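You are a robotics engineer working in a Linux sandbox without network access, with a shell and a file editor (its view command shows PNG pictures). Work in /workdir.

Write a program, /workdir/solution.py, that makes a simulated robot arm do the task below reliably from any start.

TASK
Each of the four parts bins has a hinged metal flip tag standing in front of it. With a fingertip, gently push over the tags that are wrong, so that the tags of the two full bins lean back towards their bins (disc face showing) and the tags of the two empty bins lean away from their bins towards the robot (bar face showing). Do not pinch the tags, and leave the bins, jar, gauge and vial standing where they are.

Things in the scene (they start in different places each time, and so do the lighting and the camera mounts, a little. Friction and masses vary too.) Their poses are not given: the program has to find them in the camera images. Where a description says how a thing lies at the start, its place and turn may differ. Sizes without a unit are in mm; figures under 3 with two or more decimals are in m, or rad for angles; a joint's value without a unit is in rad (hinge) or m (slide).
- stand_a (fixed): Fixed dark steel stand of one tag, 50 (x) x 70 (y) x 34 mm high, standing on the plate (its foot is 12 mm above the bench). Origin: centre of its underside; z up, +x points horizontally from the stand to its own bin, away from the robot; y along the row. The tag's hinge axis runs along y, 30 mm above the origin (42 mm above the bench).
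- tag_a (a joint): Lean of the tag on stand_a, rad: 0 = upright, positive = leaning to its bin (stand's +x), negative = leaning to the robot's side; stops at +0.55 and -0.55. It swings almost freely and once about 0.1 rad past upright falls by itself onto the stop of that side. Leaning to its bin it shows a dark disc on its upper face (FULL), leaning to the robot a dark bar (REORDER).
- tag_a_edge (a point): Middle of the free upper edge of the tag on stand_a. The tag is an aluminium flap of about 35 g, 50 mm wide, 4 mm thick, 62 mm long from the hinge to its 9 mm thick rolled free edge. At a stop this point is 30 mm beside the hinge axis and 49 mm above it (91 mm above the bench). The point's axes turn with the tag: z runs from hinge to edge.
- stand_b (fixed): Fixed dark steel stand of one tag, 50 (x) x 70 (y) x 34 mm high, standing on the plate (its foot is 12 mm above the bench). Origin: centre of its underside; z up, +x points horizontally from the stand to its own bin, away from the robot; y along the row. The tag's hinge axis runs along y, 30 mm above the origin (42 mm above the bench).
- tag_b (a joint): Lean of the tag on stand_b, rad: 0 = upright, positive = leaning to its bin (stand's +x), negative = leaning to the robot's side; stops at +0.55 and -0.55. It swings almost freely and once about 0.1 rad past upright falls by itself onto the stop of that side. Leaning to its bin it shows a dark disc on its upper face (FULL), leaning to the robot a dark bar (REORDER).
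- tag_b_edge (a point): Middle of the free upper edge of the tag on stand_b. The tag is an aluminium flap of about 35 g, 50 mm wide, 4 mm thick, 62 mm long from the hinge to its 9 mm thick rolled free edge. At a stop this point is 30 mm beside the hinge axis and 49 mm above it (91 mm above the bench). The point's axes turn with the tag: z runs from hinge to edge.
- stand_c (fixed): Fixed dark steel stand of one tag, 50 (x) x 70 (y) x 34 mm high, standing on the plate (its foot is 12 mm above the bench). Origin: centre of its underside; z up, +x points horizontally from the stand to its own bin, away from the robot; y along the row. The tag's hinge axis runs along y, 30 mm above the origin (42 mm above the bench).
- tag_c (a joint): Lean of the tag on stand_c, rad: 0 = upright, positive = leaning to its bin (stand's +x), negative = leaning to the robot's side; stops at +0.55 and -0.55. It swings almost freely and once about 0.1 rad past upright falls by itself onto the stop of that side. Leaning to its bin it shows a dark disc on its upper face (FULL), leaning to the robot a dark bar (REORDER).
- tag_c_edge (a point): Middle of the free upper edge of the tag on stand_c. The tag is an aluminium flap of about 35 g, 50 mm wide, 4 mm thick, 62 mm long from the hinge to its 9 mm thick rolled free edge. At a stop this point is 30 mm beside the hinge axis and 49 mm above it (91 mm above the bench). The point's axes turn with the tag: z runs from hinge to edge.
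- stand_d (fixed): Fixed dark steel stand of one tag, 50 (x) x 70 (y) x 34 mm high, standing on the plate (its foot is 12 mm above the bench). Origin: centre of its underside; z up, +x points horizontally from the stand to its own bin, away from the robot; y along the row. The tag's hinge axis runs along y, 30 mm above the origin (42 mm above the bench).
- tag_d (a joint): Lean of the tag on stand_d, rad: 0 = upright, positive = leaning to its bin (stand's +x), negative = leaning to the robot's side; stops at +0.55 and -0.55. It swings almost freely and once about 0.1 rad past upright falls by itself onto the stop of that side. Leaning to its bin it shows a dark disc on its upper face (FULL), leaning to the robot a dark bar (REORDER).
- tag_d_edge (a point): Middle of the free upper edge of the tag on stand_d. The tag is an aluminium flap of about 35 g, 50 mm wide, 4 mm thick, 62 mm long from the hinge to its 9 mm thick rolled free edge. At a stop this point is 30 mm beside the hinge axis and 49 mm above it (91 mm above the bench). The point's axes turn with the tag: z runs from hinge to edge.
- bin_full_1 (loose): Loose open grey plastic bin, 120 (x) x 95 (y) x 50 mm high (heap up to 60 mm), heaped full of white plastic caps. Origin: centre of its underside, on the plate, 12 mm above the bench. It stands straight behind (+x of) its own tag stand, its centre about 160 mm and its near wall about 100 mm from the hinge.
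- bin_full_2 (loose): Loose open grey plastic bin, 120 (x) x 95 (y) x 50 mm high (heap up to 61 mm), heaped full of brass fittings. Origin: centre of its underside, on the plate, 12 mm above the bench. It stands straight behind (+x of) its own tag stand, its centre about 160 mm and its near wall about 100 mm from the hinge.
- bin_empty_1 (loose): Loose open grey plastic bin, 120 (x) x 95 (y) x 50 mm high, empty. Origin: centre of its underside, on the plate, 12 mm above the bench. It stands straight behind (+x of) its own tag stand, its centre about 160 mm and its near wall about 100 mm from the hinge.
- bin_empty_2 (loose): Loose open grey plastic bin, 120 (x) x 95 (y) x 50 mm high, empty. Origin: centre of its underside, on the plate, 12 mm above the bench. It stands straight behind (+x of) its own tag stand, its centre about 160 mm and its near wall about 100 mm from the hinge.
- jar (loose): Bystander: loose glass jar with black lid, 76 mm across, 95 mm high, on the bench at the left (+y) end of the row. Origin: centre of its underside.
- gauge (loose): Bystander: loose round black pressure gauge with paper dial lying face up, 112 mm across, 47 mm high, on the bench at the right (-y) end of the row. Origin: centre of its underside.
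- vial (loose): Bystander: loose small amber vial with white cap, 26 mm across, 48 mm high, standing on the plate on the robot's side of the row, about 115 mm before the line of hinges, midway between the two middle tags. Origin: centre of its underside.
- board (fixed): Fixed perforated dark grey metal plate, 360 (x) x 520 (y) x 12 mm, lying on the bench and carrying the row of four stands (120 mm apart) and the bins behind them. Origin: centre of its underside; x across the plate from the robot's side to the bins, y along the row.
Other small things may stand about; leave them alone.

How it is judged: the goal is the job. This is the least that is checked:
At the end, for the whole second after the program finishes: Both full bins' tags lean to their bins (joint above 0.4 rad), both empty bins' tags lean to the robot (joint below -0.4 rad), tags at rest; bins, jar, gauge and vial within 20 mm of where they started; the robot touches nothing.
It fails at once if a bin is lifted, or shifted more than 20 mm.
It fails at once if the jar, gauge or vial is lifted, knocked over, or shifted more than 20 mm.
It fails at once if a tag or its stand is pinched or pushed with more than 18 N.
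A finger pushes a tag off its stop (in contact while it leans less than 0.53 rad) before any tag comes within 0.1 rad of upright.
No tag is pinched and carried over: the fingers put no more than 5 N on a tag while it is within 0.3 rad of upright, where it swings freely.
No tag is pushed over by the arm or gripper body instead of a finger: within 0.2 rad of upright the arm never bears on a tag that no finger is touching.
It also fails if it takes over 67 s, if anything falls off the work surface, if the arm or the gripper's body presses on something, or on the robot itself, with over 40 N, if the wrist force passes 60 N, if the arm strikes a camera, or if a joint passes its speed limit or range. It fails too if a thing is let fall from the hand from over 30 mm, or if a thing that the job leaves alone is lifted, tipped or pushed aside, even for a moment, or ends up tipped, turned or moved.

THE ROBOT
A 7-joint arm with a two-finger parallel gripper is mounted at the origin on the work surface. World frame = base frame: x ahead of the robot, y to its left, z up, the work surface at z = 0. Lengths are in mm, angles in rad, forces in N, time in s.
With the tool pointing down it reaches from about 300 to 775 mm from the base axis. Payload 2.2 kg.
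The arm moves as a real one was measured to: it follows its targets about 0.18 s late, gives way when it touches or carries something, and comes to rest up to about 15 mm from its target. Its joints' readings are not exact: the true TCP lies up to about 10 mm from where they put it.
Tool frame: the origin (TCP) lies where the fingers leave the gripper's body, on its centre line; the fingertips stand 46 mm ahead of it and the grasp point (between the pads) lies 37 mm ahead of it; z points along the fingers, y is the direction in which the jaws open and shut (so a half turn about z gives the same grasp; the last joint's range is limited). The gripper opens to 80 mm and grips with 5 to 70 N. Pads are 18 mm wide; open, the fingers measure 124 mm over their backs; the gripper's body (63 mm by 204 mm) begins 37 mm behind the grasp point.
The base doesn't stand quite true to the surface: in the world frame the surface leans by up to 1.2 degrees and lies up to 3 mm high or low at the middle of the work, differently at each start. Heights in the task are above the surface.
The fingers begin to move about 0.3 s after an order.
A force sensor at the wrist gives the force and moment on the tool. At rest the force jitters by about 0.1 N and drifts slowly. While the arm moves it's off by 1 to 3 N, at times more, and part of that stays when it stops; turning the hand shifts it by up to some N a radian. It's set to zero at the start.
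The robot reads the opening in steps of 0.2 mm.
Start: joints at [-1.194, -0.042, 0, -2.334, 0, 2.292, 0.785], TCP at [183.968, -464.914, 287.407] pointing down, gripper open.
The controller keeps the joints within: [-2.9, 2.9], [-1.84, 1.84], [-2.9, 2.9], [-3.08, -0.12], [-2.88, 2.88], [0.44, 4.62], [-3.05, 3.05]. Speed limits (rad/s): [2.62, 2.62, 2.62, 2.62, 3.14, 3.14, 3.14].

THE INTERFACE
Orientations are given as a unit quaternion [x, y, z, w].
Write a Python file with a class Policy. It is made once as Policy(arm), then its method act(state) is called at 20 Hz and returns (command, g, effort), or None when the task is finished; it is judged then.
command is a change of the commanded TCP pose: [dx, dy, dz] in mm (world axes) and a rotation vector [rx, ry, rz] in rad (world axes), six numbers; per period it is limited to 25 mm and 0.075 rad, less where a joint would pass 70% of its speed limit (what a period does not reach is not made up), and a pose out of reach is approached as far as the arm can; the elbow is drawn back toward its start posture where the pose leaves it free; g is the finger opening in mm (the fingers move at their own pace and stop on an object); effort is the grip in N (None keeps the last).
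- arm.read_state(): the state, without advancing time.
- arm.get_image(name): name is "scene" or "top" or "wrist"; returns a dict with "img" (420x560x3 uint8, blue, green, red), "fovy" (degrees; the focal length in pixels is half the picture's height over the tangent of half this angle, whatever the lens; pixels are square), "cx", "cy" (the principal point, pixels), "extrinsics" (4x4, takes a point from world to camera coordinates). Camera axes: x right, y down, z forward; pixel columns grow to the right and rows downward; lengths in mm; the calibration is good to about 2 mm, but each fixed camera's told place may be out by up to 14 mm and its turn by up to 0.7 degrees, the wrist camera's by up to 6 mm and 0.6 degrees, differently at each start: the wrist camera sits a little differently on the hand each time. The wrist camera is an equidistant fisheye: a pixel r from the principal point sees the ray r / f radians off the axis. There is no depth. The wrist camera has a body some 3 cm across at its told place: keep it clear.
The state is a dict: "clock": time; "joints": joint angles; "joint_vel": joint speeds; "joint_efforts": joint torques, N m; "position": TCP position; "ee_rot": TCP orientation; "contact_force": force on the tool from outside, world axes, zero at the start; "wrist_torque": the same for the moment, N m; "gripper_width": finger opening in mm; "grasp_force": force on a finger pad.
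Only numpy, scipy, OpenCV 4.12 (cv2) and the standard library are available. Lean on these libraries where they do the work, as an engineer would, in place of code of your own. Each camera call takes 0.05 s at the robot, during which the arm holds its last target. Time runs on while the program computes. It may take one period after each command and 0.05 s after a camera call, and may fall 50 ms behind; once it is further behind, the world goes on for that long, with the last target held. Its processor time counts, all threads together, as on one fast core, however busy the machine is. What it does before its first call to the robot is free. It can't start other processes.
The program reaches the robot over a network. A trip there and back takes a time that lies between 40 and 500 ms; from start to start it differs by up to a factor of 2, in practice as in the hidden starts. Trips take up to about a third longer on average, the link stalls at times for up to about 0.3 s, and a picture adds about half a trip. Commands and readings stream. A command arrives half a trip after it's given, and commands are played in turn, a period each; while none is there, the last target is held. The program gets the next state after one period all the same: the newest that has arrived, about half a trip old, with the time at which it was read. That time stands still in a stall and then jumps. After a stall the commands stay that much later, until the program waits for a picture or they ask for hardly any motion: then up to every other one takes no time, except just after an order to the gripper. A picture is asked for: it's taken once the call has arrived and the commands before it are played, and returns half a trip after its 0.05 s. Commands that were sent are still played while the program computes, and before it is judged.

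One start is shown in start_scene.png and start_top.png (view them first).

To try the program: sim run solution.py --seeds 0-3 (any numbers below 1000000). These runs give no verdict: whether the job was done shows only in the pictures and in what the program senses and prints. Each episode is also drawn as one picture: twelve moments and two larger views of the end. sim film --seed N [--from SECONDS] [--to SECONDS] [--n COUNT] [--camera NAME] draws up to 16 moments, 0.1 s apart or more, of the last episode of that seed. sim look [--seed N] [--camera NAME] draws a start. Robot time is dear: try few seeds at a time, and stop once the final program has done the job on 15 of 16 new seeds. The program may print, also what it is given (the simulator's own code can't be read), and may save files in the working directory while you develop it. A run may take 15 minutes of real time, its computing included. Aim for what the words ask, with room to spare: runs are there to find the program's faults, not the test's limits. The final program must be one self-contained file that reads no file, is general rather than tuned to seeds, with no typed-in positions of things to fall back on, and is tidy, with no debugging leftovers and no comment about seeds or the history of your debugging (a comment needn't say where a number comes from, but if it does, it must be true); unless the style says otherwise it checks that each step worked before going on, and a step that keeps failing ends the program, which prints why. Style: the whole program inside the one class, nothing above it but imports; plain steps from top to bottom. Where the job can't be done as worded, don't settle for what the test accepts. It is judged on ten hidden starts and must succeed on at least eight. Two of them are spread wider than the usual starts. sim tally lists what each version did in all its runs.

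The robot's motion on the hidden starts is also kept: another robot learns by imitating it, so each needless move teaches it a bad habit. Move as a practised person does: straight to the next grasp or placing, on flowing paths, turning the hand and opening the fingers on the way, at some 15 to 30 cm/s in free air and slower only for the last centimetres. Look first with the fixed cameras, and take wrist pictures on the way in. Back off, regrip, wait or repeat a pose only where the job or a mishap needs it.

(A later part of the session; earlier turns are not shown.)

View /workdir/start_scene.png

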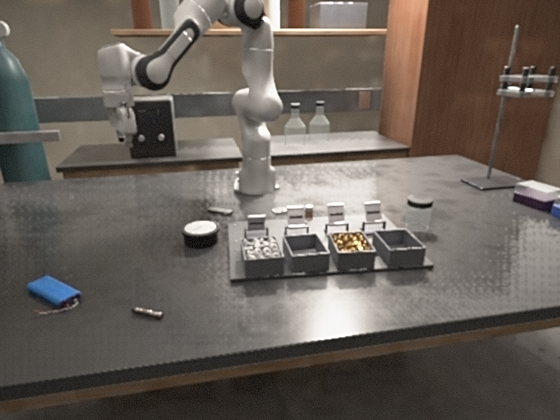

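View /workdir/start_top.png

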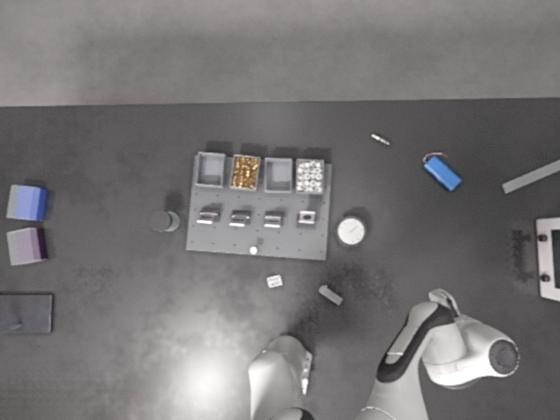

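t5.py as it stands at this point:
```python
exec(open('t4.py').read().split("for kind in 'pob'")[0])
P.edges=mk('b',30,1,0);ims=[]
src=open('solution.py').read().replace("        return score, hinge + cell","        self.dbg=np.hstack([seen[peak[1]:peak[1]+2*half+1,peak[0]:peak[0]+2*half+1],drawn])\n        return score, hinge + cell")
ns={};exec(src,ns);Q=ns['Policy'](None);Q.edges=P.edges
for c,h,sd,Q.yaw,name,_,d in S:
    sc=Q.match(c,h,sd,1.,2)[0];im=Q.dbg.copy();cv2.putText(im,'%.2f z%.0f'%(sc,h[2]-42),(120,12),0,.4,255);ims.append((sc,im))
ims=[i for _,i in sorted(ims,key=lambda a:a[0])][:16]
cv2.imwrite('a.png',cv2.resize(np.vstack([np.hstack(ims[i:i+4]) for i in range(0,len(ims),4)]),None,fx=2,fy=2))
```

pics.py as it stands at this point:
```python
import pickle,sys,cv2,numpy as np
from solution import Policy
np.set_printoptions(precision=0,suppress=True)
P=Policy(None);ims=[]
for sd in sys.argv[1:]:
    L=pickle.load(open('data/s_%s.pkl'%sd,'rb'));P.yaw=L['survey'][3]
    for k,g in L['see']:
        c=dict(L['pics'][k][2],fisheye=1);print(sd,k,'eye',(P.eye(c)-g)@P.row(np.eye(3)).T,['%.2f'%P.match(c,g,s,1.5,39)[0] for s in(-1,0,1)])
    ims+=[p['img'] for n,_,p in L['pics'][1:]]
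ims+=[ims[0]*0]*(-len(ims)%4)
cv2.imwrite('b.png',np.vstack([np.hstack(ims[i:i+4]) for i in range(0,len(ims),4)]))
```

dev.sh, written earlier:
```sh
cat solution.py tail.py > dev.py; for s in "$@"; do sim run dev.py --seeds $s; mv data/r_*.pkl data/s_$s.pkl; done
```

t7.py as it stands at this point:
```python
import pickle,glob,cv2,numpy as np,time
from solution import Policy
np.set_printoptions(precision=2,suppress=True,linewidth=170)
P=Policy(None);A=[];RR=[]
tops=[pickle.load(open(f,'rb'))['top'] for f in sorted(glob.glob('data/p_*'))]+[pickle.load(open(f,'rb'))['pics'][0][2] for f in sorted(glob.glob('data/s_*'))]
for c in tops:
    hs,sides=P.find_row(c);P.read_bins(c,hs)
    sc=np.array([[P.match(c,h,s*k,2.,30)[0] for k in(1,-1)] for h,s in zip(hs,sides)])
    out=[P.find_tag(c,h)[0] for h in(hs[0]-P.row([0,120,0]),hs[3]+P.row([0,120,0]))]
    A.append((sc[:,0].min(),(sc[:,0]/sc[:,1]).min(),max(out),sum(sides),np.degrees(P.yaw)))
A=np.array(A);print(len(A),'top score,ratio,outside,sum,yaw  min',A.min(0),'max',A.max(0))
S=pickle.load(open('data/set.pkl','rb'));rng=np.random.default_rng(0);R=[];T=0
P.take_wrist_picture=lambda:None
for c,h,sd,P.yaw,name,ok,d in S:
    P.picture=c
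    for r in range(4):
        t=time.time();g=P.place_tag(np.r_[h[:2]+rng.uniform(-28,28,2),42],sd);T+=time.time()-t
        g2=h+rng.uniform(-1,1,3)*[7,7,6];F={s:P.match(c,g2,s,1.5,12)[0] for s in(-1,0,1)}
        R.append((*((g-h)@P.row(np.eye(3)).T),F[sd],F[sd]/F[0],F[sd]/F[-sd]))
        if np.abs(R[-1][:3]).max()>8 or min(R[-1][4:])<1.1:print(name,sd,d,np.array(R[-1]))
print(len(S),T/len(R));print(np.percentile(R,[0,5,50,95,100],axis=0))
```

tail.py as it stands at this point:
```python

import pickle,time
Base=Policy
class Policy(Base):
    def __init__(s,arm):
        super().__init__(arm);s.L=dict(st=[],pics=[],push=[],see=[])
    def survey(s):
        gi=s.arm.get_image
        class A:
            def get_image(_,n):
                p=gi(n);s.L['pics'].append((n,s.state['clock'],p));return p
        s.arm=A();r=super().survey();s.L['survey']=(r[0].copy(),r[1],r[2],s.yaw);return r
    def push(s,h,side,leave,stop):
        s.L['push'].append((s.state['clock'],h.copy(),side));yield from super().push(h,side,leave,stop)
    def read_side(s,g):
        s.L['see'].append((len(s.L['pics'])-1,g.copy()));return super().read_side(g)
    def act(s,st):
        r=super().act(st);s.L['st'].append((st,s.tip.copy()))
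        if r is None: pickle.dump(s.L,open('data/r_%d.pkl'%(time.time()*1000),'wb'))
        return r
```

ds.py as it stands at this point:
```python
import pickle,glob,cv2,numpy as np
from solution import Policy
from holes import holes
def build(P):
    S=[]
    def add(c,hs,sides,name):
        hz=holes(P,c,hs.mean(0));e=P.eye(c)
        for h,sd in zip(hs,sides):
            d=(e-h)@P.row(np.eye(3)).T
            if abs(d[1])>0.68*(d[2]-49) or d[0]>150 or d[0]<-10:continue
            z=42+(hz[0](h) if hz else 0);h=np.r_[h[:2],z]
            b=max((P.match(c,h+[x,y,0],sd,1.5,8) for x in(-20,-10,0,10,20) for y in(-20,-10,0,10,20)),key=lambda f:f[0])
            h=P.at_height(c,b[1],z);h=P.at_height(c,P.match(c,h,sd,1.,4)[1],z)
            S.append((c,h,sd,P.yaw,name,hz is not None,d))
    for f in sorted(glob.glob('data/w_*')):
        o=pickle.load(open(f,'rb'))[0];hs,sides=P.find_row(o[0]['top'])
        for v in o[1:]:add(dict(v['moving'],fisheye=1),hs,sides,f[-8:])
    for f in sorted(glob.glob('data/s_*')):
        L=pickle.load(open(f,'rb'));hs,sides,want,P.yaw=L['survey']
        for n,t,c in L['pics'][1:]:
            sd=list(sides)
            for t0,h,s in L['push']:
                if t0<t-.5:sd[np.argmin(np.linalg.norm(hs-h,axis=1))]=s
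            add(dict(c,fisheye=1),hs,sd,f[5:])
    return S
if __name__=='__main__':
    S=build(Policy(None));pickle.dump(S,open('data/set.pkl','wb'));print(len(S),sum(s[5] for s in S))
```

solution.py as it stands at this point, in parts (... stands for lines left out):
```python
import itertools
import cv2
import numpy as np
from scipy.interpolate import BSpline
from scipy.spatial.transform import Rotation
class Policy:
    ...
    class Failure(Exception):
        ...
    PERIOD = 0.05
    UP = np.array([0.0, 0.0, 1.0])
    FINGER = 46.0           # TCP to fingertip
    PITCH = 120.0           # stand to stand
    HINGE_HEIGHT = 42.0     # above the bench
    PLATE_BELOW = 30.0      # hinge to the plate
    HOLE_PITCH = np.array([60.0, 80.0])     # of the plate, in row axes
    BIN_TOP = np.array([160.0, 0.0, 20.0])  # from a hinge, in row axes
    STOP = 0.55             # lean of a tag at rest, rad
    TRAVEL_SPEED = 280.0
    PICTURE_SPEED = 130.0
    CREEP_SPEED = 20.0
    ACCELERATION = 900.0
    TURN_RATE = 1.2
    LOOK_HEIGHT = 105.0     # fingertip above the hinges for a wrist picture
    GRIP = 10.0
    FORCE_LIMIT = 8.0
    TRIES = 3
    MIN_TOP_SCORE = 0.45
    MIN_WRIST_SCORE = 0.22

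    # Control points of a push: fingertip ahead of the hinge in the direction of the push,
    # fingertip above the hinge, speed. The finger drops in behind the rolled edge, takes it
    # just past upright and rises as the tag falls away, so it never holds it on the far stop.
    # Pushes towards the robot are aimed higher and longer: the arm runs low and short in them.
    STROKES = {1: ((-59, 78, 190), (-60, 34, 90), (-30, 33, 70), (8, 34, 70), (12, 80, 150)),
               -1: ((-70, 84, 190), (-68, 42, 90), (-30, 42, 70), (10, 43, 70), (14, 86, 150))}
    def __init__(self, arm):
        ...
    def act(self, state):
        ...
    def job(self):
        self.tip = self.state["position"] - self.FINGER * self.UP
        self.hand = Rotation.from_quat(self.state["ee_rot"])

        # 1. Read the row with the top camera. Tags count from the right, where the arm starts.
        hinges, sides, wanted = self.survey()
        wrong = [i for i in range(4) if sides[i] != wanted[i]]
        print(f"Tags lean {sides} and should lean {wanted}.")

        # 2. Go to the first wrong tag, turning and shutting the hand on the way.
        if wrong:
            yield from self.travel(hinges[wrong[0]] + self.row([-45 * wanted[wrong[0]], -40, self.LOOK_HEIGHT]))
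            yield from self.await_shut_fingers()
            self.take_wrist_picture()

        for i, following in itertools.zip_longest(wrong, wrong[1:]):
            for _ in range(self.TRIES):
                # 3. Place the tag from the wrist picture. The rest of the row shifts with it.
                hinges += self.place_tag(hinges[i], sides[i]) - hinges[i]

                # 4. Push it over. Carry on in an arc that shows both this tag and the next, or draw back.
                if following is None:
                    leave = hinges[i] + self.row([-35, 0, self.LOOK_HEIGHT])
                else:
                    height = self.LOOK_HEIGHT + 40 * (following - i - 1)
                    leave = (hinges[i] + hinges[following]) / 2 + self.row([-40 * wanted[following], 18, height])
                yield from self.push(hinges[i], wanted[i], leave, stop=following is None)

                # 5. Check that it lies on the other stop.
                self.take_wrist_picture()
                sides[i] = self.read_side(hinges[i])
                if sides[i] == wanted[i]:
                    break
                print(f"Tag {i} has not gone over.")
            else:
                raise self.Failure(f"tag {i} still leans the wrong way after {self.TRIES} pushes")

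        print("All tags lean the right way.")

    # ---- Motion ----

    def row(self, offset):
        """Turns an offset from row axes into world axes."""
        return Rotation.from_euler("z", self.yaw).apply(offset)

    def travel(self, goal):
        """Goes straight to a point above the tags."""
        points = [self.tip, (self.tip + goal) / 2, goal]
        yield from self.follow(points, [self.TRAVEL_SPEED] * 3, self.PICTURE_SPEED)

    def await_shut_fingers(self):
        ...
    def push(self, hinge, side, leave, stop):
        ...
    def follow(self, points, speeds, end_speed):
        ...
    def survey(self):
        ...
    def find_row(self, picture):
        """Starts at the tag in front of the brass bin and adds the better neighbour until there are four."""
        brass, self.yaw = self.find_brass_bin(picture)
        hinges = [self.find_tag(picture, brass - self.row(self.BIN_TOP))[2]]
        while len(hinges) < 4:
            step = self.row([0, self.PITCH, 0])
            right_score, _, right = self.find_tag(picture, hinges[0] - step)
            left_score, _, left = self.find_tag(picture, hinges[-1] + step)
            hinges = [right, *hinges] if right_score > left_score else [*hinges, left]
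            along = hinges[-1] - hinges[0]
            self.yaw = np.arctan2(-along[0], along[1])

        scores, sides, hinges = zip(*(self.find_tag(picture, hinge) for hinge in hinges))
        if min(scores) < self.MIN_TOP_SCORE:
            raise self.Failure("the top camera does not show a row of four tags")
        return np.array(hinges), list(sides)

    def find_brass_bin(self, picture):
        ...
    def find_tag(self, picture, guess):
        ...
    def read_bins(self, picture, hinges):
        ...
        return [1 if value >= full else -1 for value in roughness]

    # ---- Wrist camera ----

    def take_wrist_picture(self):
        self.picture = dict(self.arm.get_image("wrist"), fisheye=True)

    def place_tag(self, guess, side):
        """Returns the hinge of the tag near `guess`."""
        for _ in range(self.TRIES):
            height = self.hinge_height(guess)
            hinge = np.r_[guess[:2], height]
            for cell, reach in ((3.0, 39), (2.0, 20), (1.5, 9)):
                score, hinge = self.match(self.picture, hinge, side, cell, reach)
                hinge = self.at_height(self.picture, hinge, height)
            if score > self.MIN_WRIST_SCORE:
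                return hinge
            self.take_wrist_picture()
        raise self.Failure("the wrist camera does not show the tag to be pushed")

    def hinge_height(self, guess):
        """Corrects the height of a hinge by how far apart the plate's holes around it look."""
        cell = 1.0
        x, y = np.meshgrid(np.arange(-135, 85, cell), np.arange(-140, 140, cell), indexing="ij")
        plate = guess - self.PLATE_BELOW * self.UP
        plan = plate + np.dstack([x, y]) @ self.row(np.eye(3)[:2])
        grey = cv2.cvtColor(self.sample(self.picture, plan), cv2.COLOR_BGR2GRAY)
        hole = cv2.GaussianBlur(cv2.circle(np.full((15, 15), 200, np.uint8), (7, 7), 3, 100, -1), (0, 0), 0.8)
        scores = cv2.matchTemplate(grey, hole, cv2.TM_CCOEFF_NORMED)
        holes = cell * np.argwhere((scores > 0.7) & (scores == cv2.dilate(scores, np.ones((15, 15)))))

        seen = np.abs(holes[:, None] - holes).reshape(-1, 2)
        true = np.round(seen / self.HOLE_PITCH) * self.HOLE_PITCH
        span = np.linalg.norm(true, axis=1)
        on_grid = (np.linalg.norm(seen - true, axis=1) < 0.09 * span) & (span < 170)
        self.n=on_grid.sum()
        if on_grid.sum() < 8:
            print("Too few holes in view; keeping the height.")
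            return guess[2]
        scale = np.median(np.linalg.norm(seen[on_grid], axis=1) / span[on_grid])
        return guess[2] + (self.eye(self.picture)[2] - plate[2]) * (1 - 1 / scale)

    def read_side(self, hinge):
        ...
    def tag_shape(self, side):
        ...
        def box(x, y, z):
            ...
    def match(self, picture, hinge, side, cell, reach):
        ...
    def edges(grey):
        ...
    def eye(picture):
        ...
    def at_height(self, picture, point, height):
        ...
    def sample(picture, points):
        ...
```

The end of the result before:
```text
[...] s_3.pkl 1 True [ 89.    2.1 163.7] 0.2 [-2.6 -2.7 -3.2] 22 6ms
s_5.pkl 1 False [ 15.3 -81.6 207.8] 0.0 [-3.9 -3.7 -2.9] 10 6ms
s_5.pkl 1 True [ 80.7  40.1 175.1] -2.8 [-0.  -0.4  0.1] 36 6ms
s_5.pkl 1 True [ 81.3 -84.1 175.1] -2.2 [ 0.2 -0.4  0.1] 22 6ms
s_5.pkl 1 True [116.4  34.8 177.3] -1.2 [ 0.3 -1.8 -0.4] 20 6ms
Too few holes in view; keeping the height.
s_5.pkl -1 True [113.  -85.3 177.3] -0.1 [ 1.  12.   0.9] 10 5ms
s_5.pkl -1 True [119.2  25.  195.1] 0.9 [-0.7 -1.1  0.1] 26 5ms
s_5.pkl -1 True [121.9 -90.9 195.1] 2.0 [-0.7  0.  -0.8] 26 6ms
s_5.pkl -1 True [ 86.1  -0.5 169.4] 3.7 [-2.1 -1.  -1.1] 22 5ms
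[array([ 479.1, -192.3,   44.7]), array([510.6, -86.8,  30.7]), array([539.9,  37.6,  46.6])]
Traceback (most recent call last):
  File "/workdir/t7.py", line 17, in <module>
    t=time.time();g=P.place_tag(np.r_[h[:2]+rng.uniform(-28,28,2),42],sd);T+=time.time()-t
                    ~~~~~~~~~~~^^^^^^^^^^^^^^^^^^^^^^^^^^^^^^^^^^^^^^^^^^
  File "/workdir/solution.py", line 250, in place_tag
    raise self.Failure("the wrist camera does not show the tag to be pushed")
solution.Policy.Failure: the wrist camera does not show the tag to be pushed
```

```bash
cd /workdir; sed -i "s/(r\[0\].copy(),r\[1\],r\[2\],s.yaw)/(r[0].copy(),list(r[1]),r[2],s.yaw)/" tail.py
sed -i "s/hs,sides,want,P.yaw=L\['survey'\]/hs,sides=P.find_row(L['pics'][0][2]);hs0=hs.copy();h=L['push'][0][1];hs+=(h-hs[np.argmin(np.linalg.norm(hs-h,axis=1))])*[1,1,0]/; s/for x in(-20,-10,0,10,20) for y in(-20,-10,0,10,20)/for x in G for y in G/; s/^    def add(c,hs,sides,name):/    def add(c,hs,sides,name):\n        G=(0,) if name[0]=='s' else (-20,-10,0,10,20)/" ds.py; python3 ds.py; python3 t7.py; python3 t5.py
python3 - <<'E'
import pickle,numpy as np
from solution import Policy
s=open('solution.py').read();S=pickle.load(open('data/set.pkl','rb'))
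for thr,r,sg in((.7,3,.8),(.6,3,.8),(.5,3,.8),(.6,2,.8),(.6,4,.8)):
  for Y in(140,170):
    ns={'print':lambda *a:0};exec(s.replace('scores > 0.7','scores > %g'%thr).replace('(7, 7), 3','(7, 7), %d'%r).replace('-140, 140','-%d, %d'%(Y,Y)),ns);P=ns['Policy'](None);R=[]
    for P.picture,h,sd,P.yaw,name,ok,d in S:
        for e in(-12,0,12):
            if ok:R.append((P.hinge_height(np.r_[h[:2],h[2]+e])-h[2],P.n))
    print(thr,r,Y,np.percentile(R,[0,5,50,95,100],axis=0).T.round(1).tolist())
E
```

View /workdir/a.png

```text
49 48
19 top score,ratio,outside,sum,yaw  min [  0.63   1.24   0.13  -2.   -14.48] max [ 0.72  1.74  0.25 -2.   13.01]
Too few holes in view; keeping the height.
s_0.pkl 1 [105.69 -74.64 179.48] [11.93 -3.64 -0.55  0.33  1.58  1.4 ]
s_0.pkl 1 [105.69 -74.64 179.48] [13.08 -4.14 -0.79  0.33  1.58  1.41]
s_0.pkl 1 [105.69 -74.64 179.48] [12.25 -3.95 -0.79  0.3   1.47  1.43]
s_0.pkl 1 [105.69 -74.64 179.48] [13.18 -3.73  0.35  0.29  1.47  1.38]
Too few holes in view; keeping the height.
Too few holes in view; keeping the height.
s_1.pkl 1 [ 92.95  -0.51 168.25] [-1.05  1.13  0.55  0.26  1.01  1.48]
s_1.pkl 1 [ 92.95  -0.51 168.25] [ 0.24 -0.33  0.07  0.25  0.95  1.34]
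Too few holes in view; keeping the height.
Too few holes in view; keeping the height.
49 0.016937347090974147
[[-5.13 -4.14 -7.95  0.25  0.95  1.18]
 [-1.53 -1.51 -2.49  0.32  1.26  1.42]
 [-0.25 -0.02 -0.75  0.59  1.67  1.86]
 [ 1.16  1.36  1.12  0.71  2.07  2.45]
 [13.18  3.73  2.63  0.76  2.43  2.66]]
0.7 3 140 [[-4.2, -2.0, -0.4, 0.7, 12.0], [6.0, 12.3, 32.0, 54.0, 74.0]]
0.7 3 170 [[-4.2, -2.0, -0.4, 0.6, 1.8], [10.0, 18.0, 36.0, 62.0, 74.0]]
0.6 3 140 [[-2.4, -1.7, -0.3, 0.5, 2.0], [10.0, 20.3, 37.0, 58.0, 90.0]]
0.6 3 170 [[-2.1, -1.9, -0.3, 0.4, 1.0], [18.0, 26.0, 44.0, 68.0, 90.0]]
0.5 3 140 [[-4.9, -2.3, -0.4, 0.8, 5.0], [28.0, 32.0, 49.0, 76.0, 92.0]]
0.5 3 170 [[-4.0, -2.2, -0.3, 0.9, 3.1], [30.0, 34.3, 62.0, 90.0, 92.0]]
0.6 2 140 [[-12.0, -2.2, -0.6, 0.6, 2.1], [2.0, 14.3, 28.0, 54.0, 72.0]]
0.6 2 170 [[-3.2, -2.2, -0.7, 0.4, 1.6], [8.0, 18.0, 37.0, 62.0, 74.0]]
0.6 4 140 [[-2.4, -1.7, -0.1, 0.9, 2.0], [16.0, 22.3, 40.0, 64.0, 76.0]]
0.6 4 170 [[-2.6, -1.7, -0.2, 0.7, 2.0], [18.0, 28.0, 46.0, 76.0, 90.0]]
```

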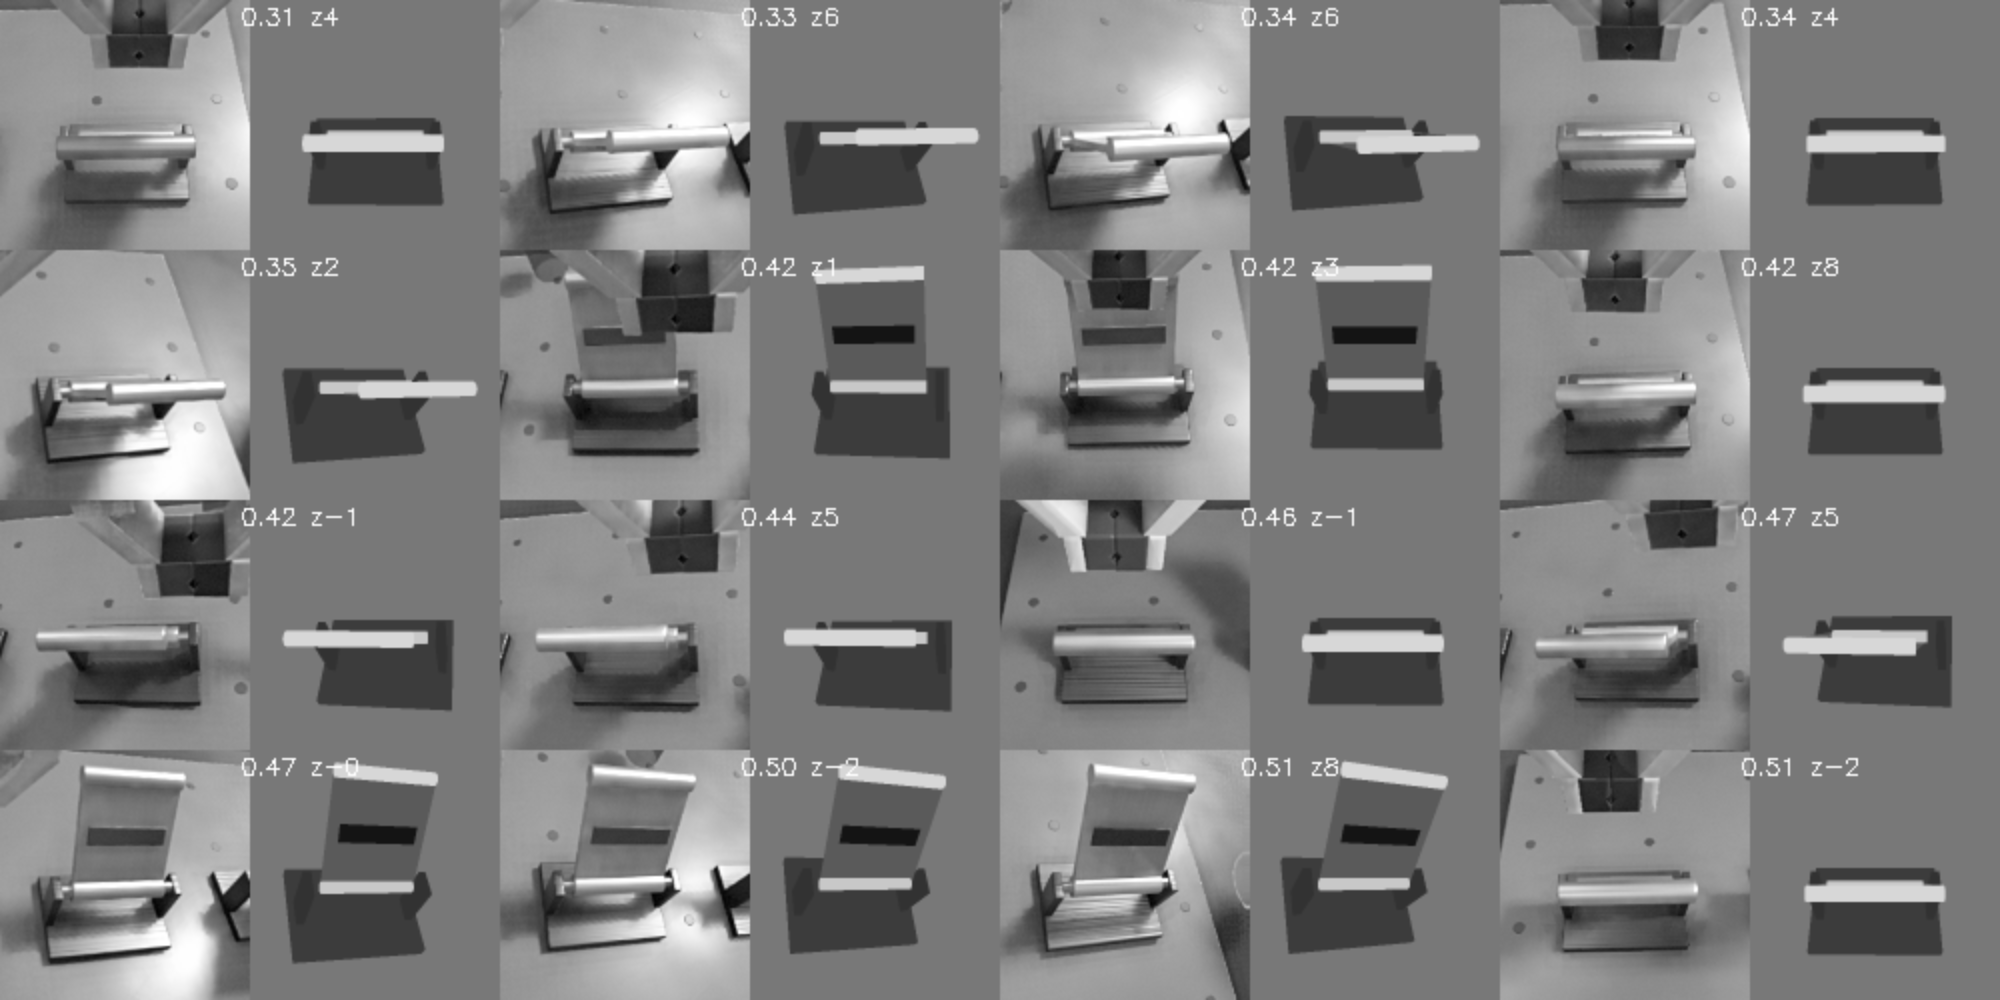

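```bash
cd /workdir; python3 - <<'E'
s=open('solution.py').read()
def rep(a,b):
    global s
    assert a in s,a; s=s.replace(a,b)
rep("scores > 0.7","scores > 0.6");rep("-140, 140","-170, 170");rep("        self.n=on_grid.sum()\n","")
rep("self.row([-45 * wanted[wrong[0]], -40, self.LOOK_HEIGHT])","self.row([-45, -40, self.LOOK_HEIGHT])")
rep('''        for i, following in itertools.zip_longest(wrong, wrong[1:]):
''','''        reach = self.FIRST_REACH
        for i, following in itertools.zip_longest(wrong, wrong[1:]):
''')
rep('''self.place_tag(hinges[i], sides[i]) - hinges[i]
''','''self.place_tag(hinges[i], sides[i], reach) - hinges[i]
                reach = self.LATER_REACH
''')
rep('''                    height = self.LOOK_HEIGHT + 40 * (following - i - 1)
                    leave = (hinges[i] + hinges[following]) / 2 + self.row([-40 * wanted[following], 18, height])
''','''                    leave = self.arc_top(hinges[i], hinges[following], wanted[following])
''')
rep('''    def travel(''','''    def arc_top(self, hinge, next_hinge, next_side):
        """Where, between two tags, to ask for the wrist picture that shows both.

        It is past halfway because the arm lags, and on the robot's side of the row
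        because from the other side a tag leaning to its bin is seen edge on.
        """
        height = self.LOOK_HEIGHT + (np.linalg.norm(next_hinge - hinge) - self.PITCH) / 3
        return (hinge + next_hinge) / 2 + self.row([-40 if next_side > 0 else -12, 18, height])

    def travel(''')
rep('''    def place_tag(self, guess, side):
        """Returns the hinge of the tag near `guess`."""''','''    def place_tag(self, guess, side, reach):
        """Returns the hinge of the tag within about `reach` of `guess`, searching coarse to fine."""''')
rep('''for cell, reach in ((3.0, 39), (2.0, 20), (1.5, 9)):
                score, hinge = self.match(self.picture, hinge, side, cell, reach)''','''for cell, share in ((3.0, 1.0), (2.0, 0.5), (1.5, 0.3)):
                score, hinge = self.match(self.picture, hinge, side, cell, share * reach)''')
rep("    MIN_TOP_SCORE","    FIRST_REACH = 40.0      # how far the top camera may misplace a tag\n    LATER_REACH = 10.0      # the same once one tag of the row has been placed\n    MIN_TOP_SCORE")
open('solution.py','w').write(s)
E
sed -i 's/42\],sd)/42],sd,40)/' t7.py
for s in 0 1 3 5; do mv data/s_$s.pkl data/s_${s}b.pkl; done
sh dev.sh 0 9 20 21 | grep -v '^1 run'; python3 plot.py 0 9 20 21; python3 pics.py 0 9 20 21
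```

View /workdir/a.png

View /workdir/b.png

```text
seed 0: ran (10.41 s)
  peaks (forces smoothed over 0.04 s; joint_speed as a share of its limit): {'wrist_N': 1.79, 'joint_speed': 0.18}
  printed:
    Tags lean [-1, -1, 1, -1] and should lean [-1, 1, -1, 1].
    All tags lean the right way.
seed 0 drawn, picture: /workdir/pics/film_23_0.png
seed 9: ran (11.49 s)
  peaks (forces smoothed over 0.04 s; joint_speed as a share of its limit): {'wrist_N': 1.76, 'joint_speed': 0.21}
  printed:
    Tags lean [-1, -1, -1, 1] and should lean [1, 1, -1, -1].
    All tags lean the right way.
seed 9 drawn, picture: /workdir/pics/film_24_9.png
seed 20: ran (6.6 s, 0.05 s of it while the program computed)
  peaks (forces smoothed over 0.04 s; joint_speed as a share of its limit): {'wrist_N': 2.0, 'joint_speed': 0.22}
  printed:
    Tags lean [-1, -1, 1, -1] and should lean [-1, -1, 1, 1].
    All tags lean the right way.
seed 20 drawn, picture: /workdir/pics/film_25_20.png
seed 21: ran (10.07 s)
  peaks (forces smoothed over 0.04 s; joint_speed as a share of its limit): {'wrist_N': 1.8, 'joint_speed': 0.2}
  printed:
    Tags lean [-1, -1, 1, -1] and should lean [1, 1, -1, -1].
    All tags lean the right way.
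seed 21 drawn, picture: /workdir/pics/film_26_21.png
0 2 eye [ 89.  41. 175.] ['0.23', '0.29', '0.54']
0 3 eye [ 61.  50. 182.] ['0.66', '0.32', '0.32']
0 4 eye [ 75.   3. 177.] ['0.29', '0.27', '0.57']
9 2 eye [ 71.  45. 176.] ['0.28', '0.34', '0.60']
9 3 eye [ 87. 107. 213.] ['0.35', '0.37', '0.66']
9 4 eye [ 69.   3. 172.] ['0.63', '0.32', '0.36']
20 2 eye [ 75.   3. 176.] ['0.22', '0.25', '0.54']
21 2 eye [ 75.  45. 176.] ['0.27', '0.35', '0.62']
21 3 eye [ 88.  44. 176.] ['0.21', '0.31', '0.55']
21 4 eye [ 69.   2. 172.] ['0.52', '0.37', '0.36']
```

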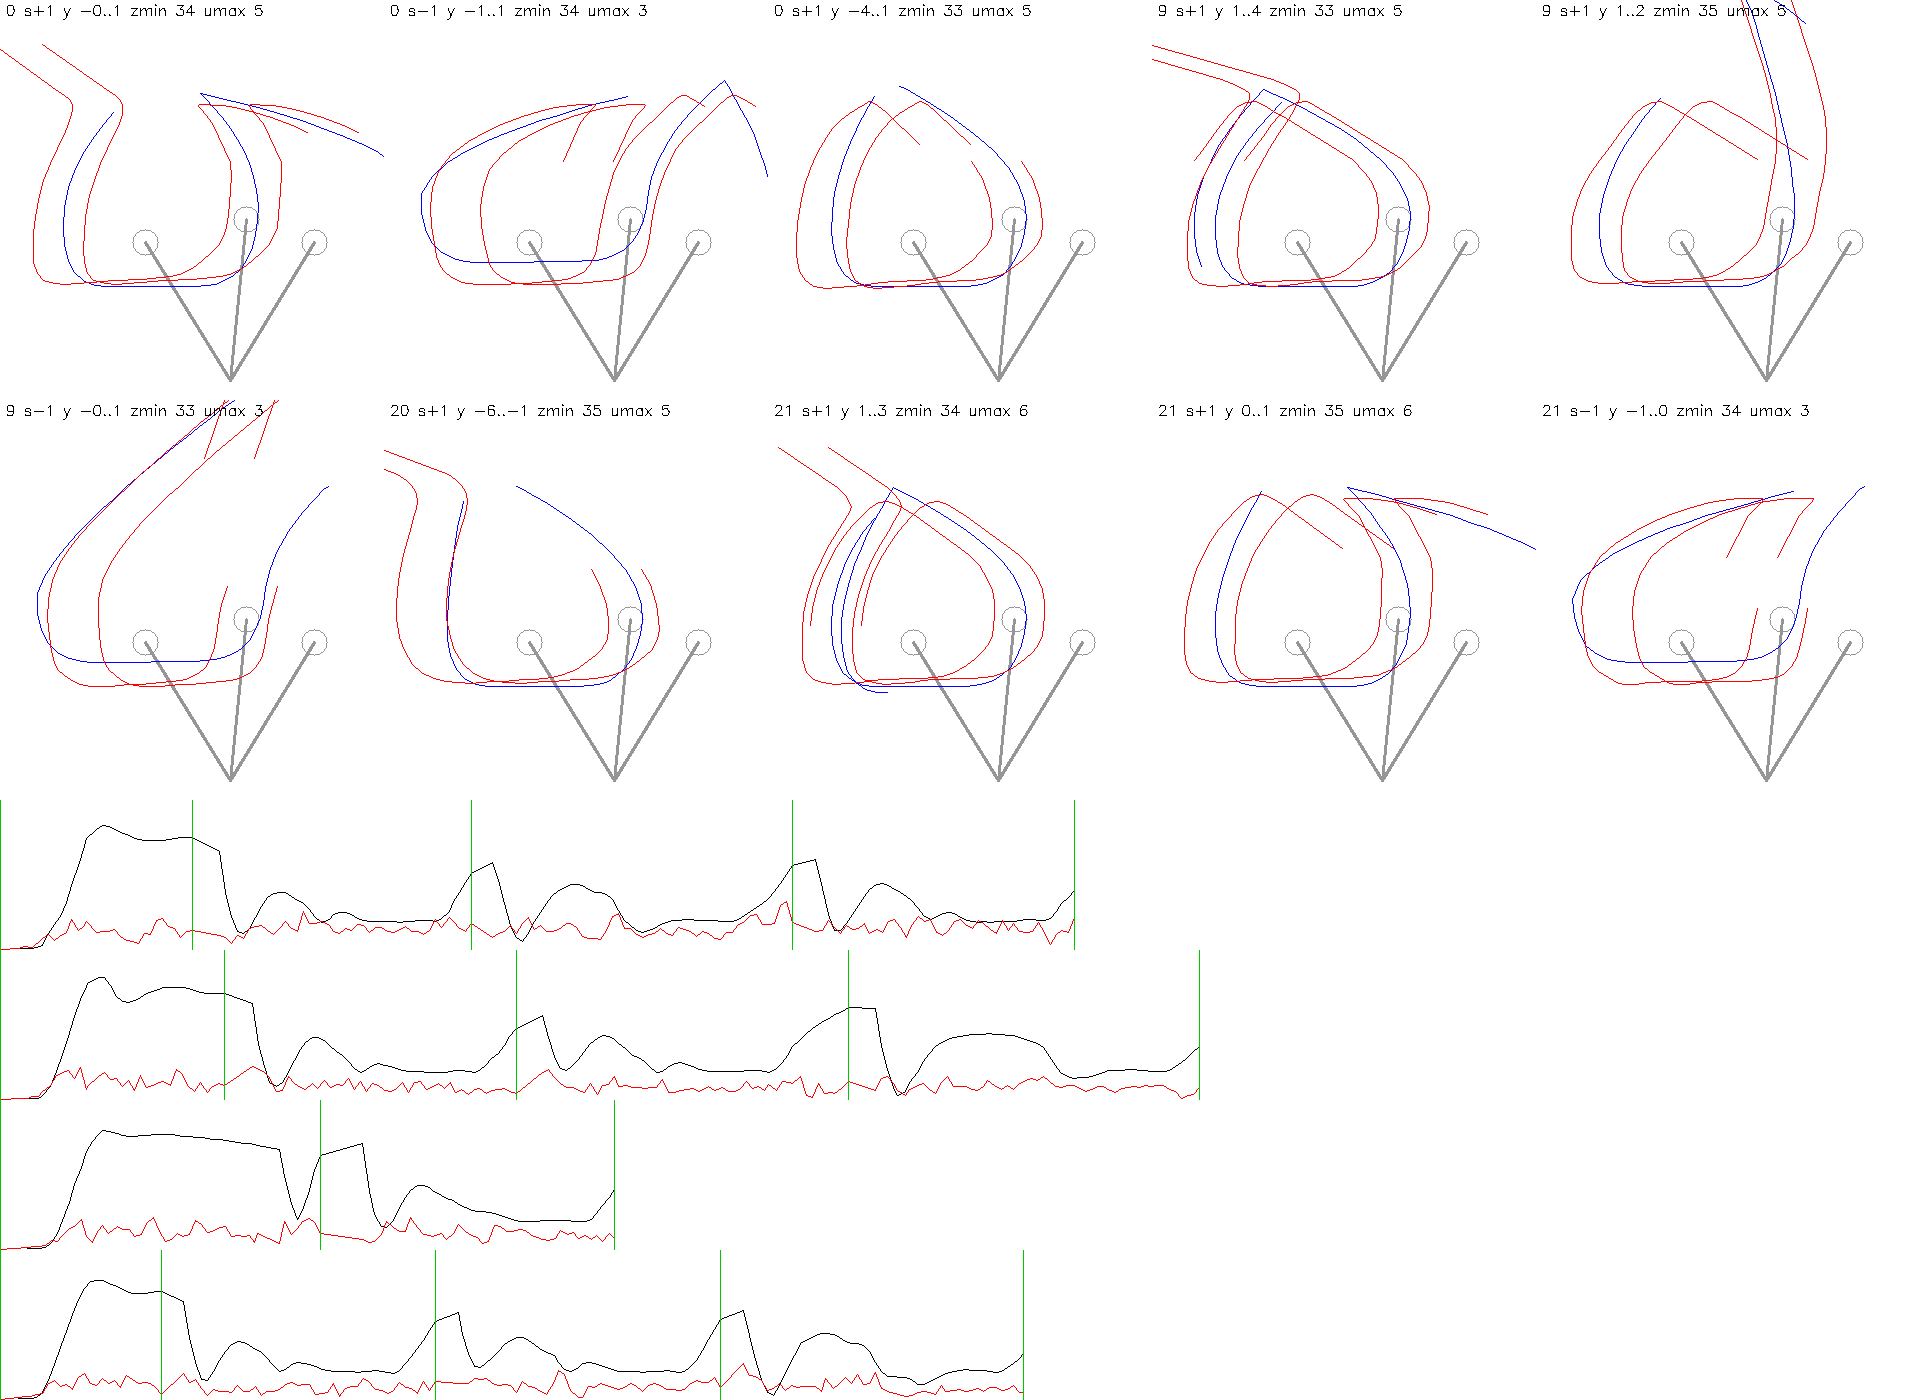

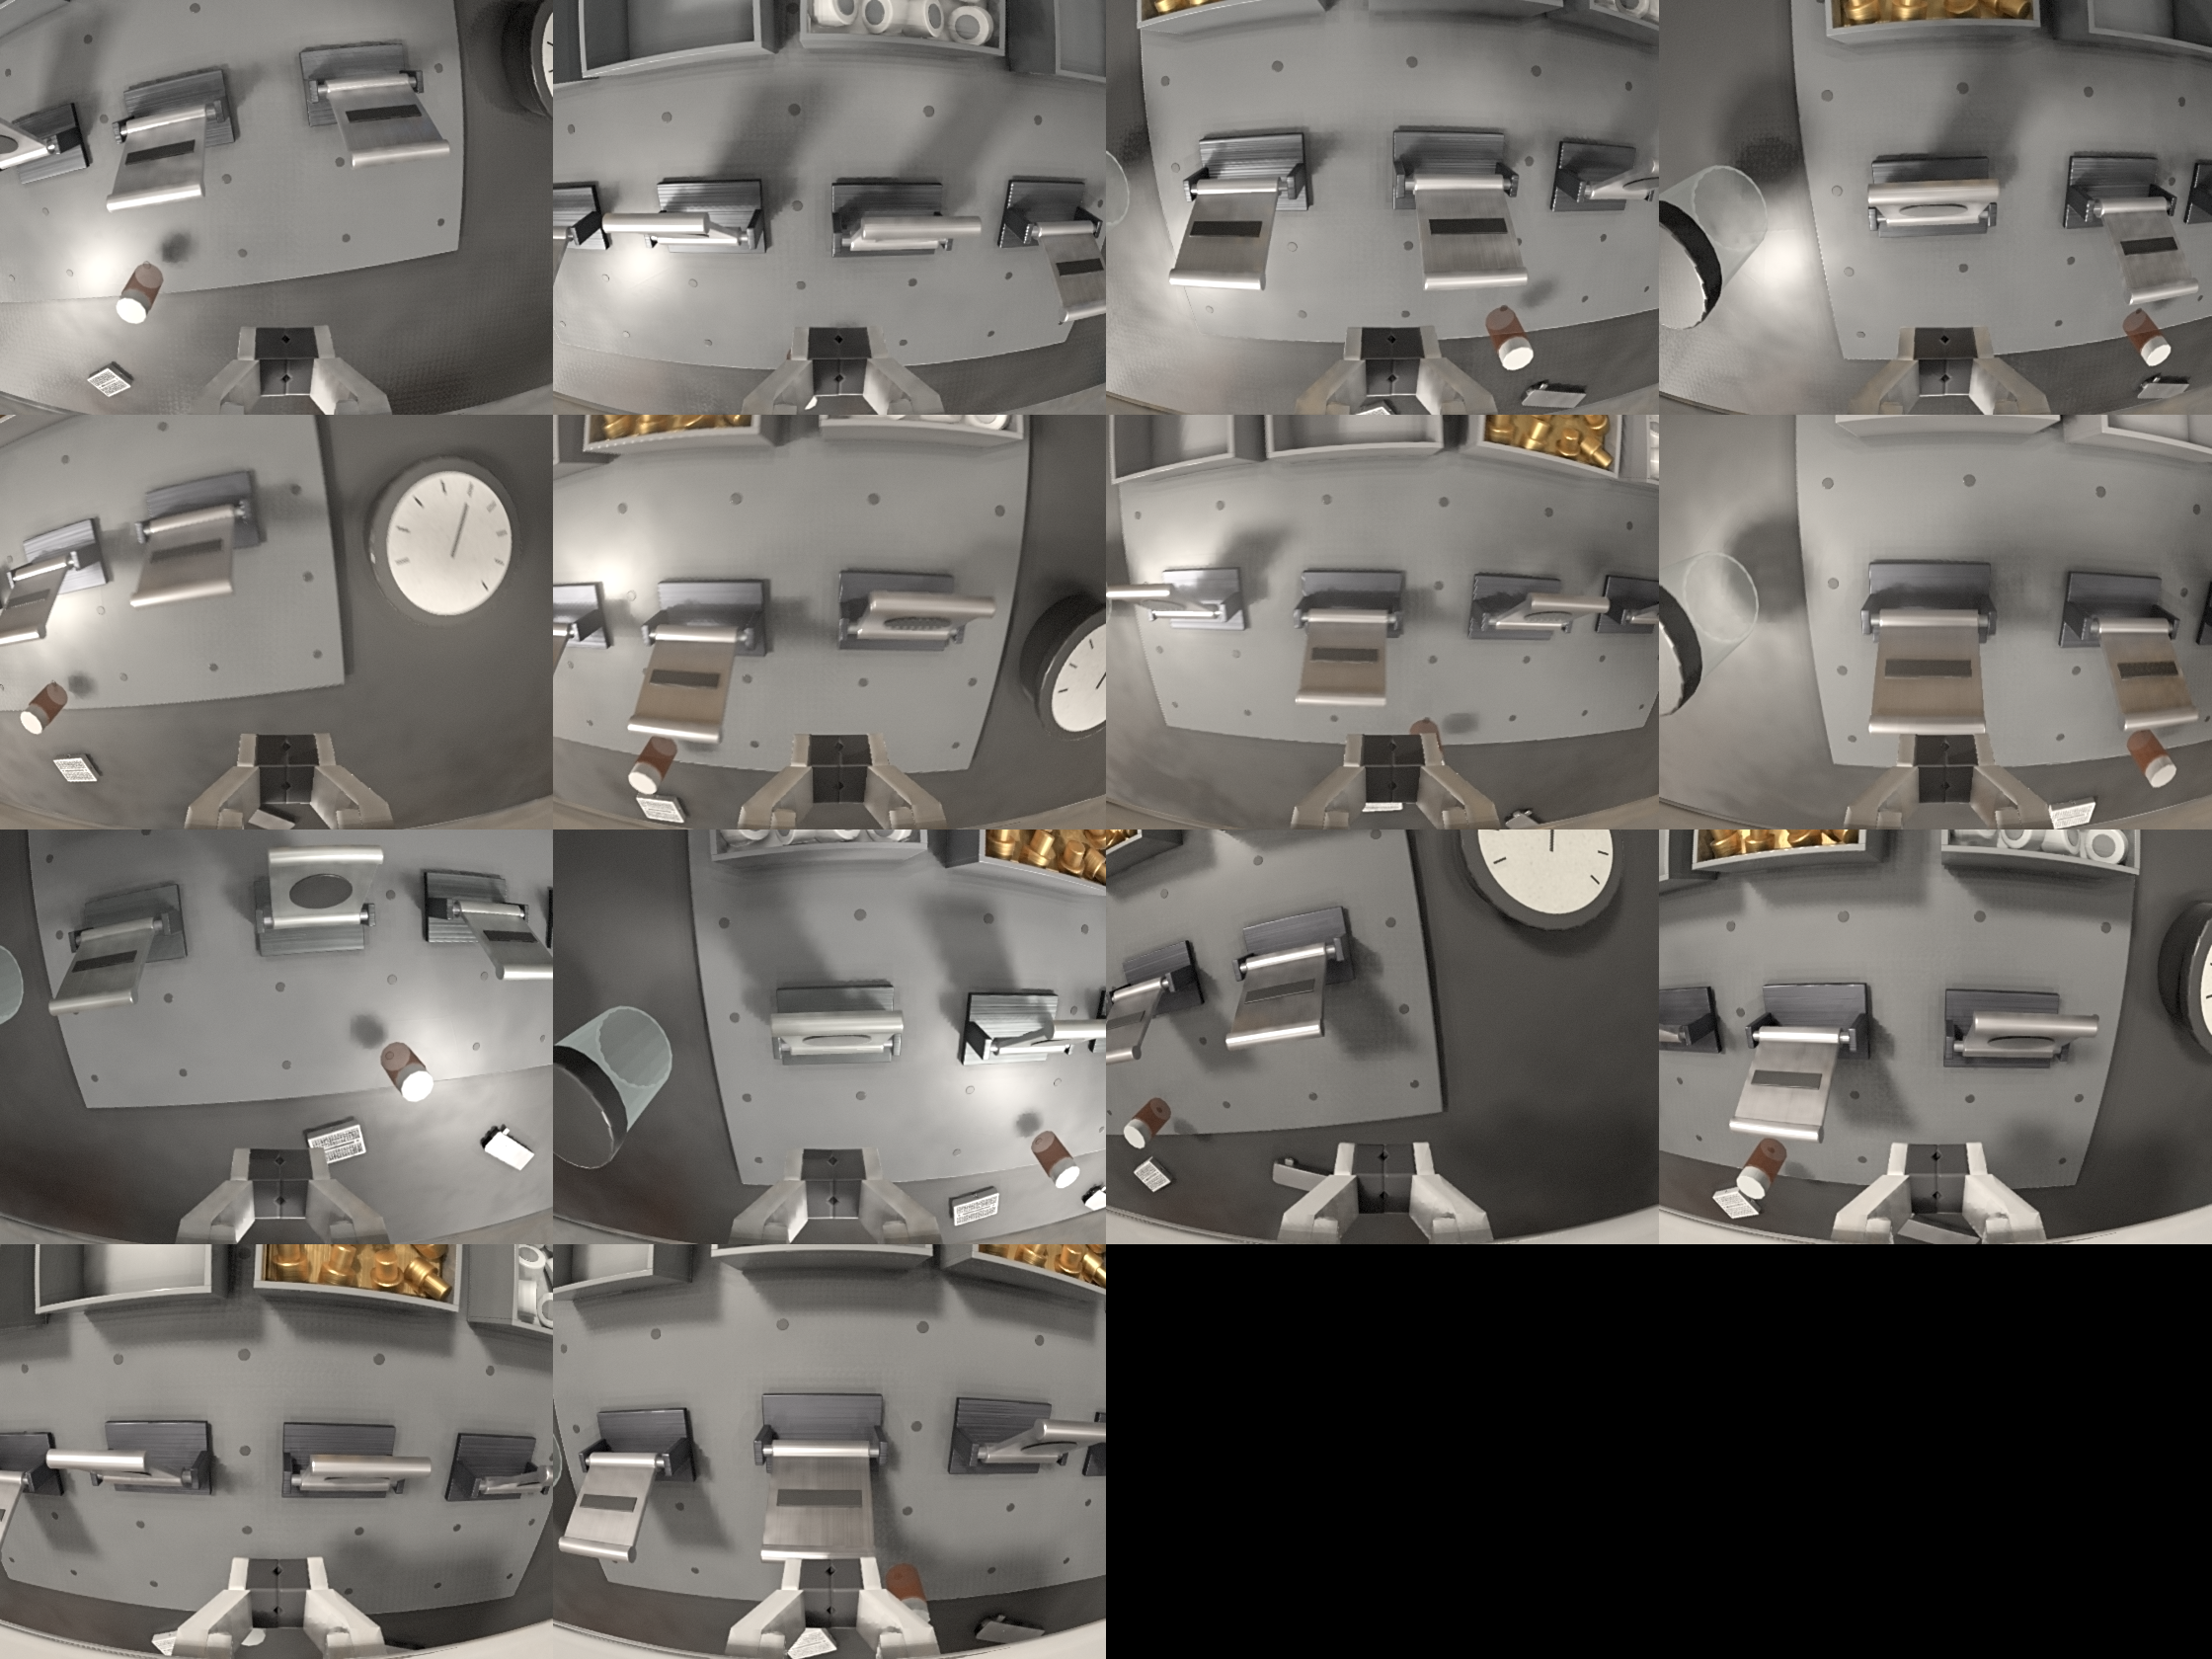

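```bash
cd /workdir; sim film --seed 21 --from 4.5 --to 9.0 --n 16 --camera wrist; sim film --help | tail -3; ls -t pics | head -2
```

```text
picture: /workdir/pics/part_0_21.png
  --to STOP
  --n N
  --camera CAMERA
part_0_21.png
film_26_21.png
```

View /workdir/pics/part_0_21.png

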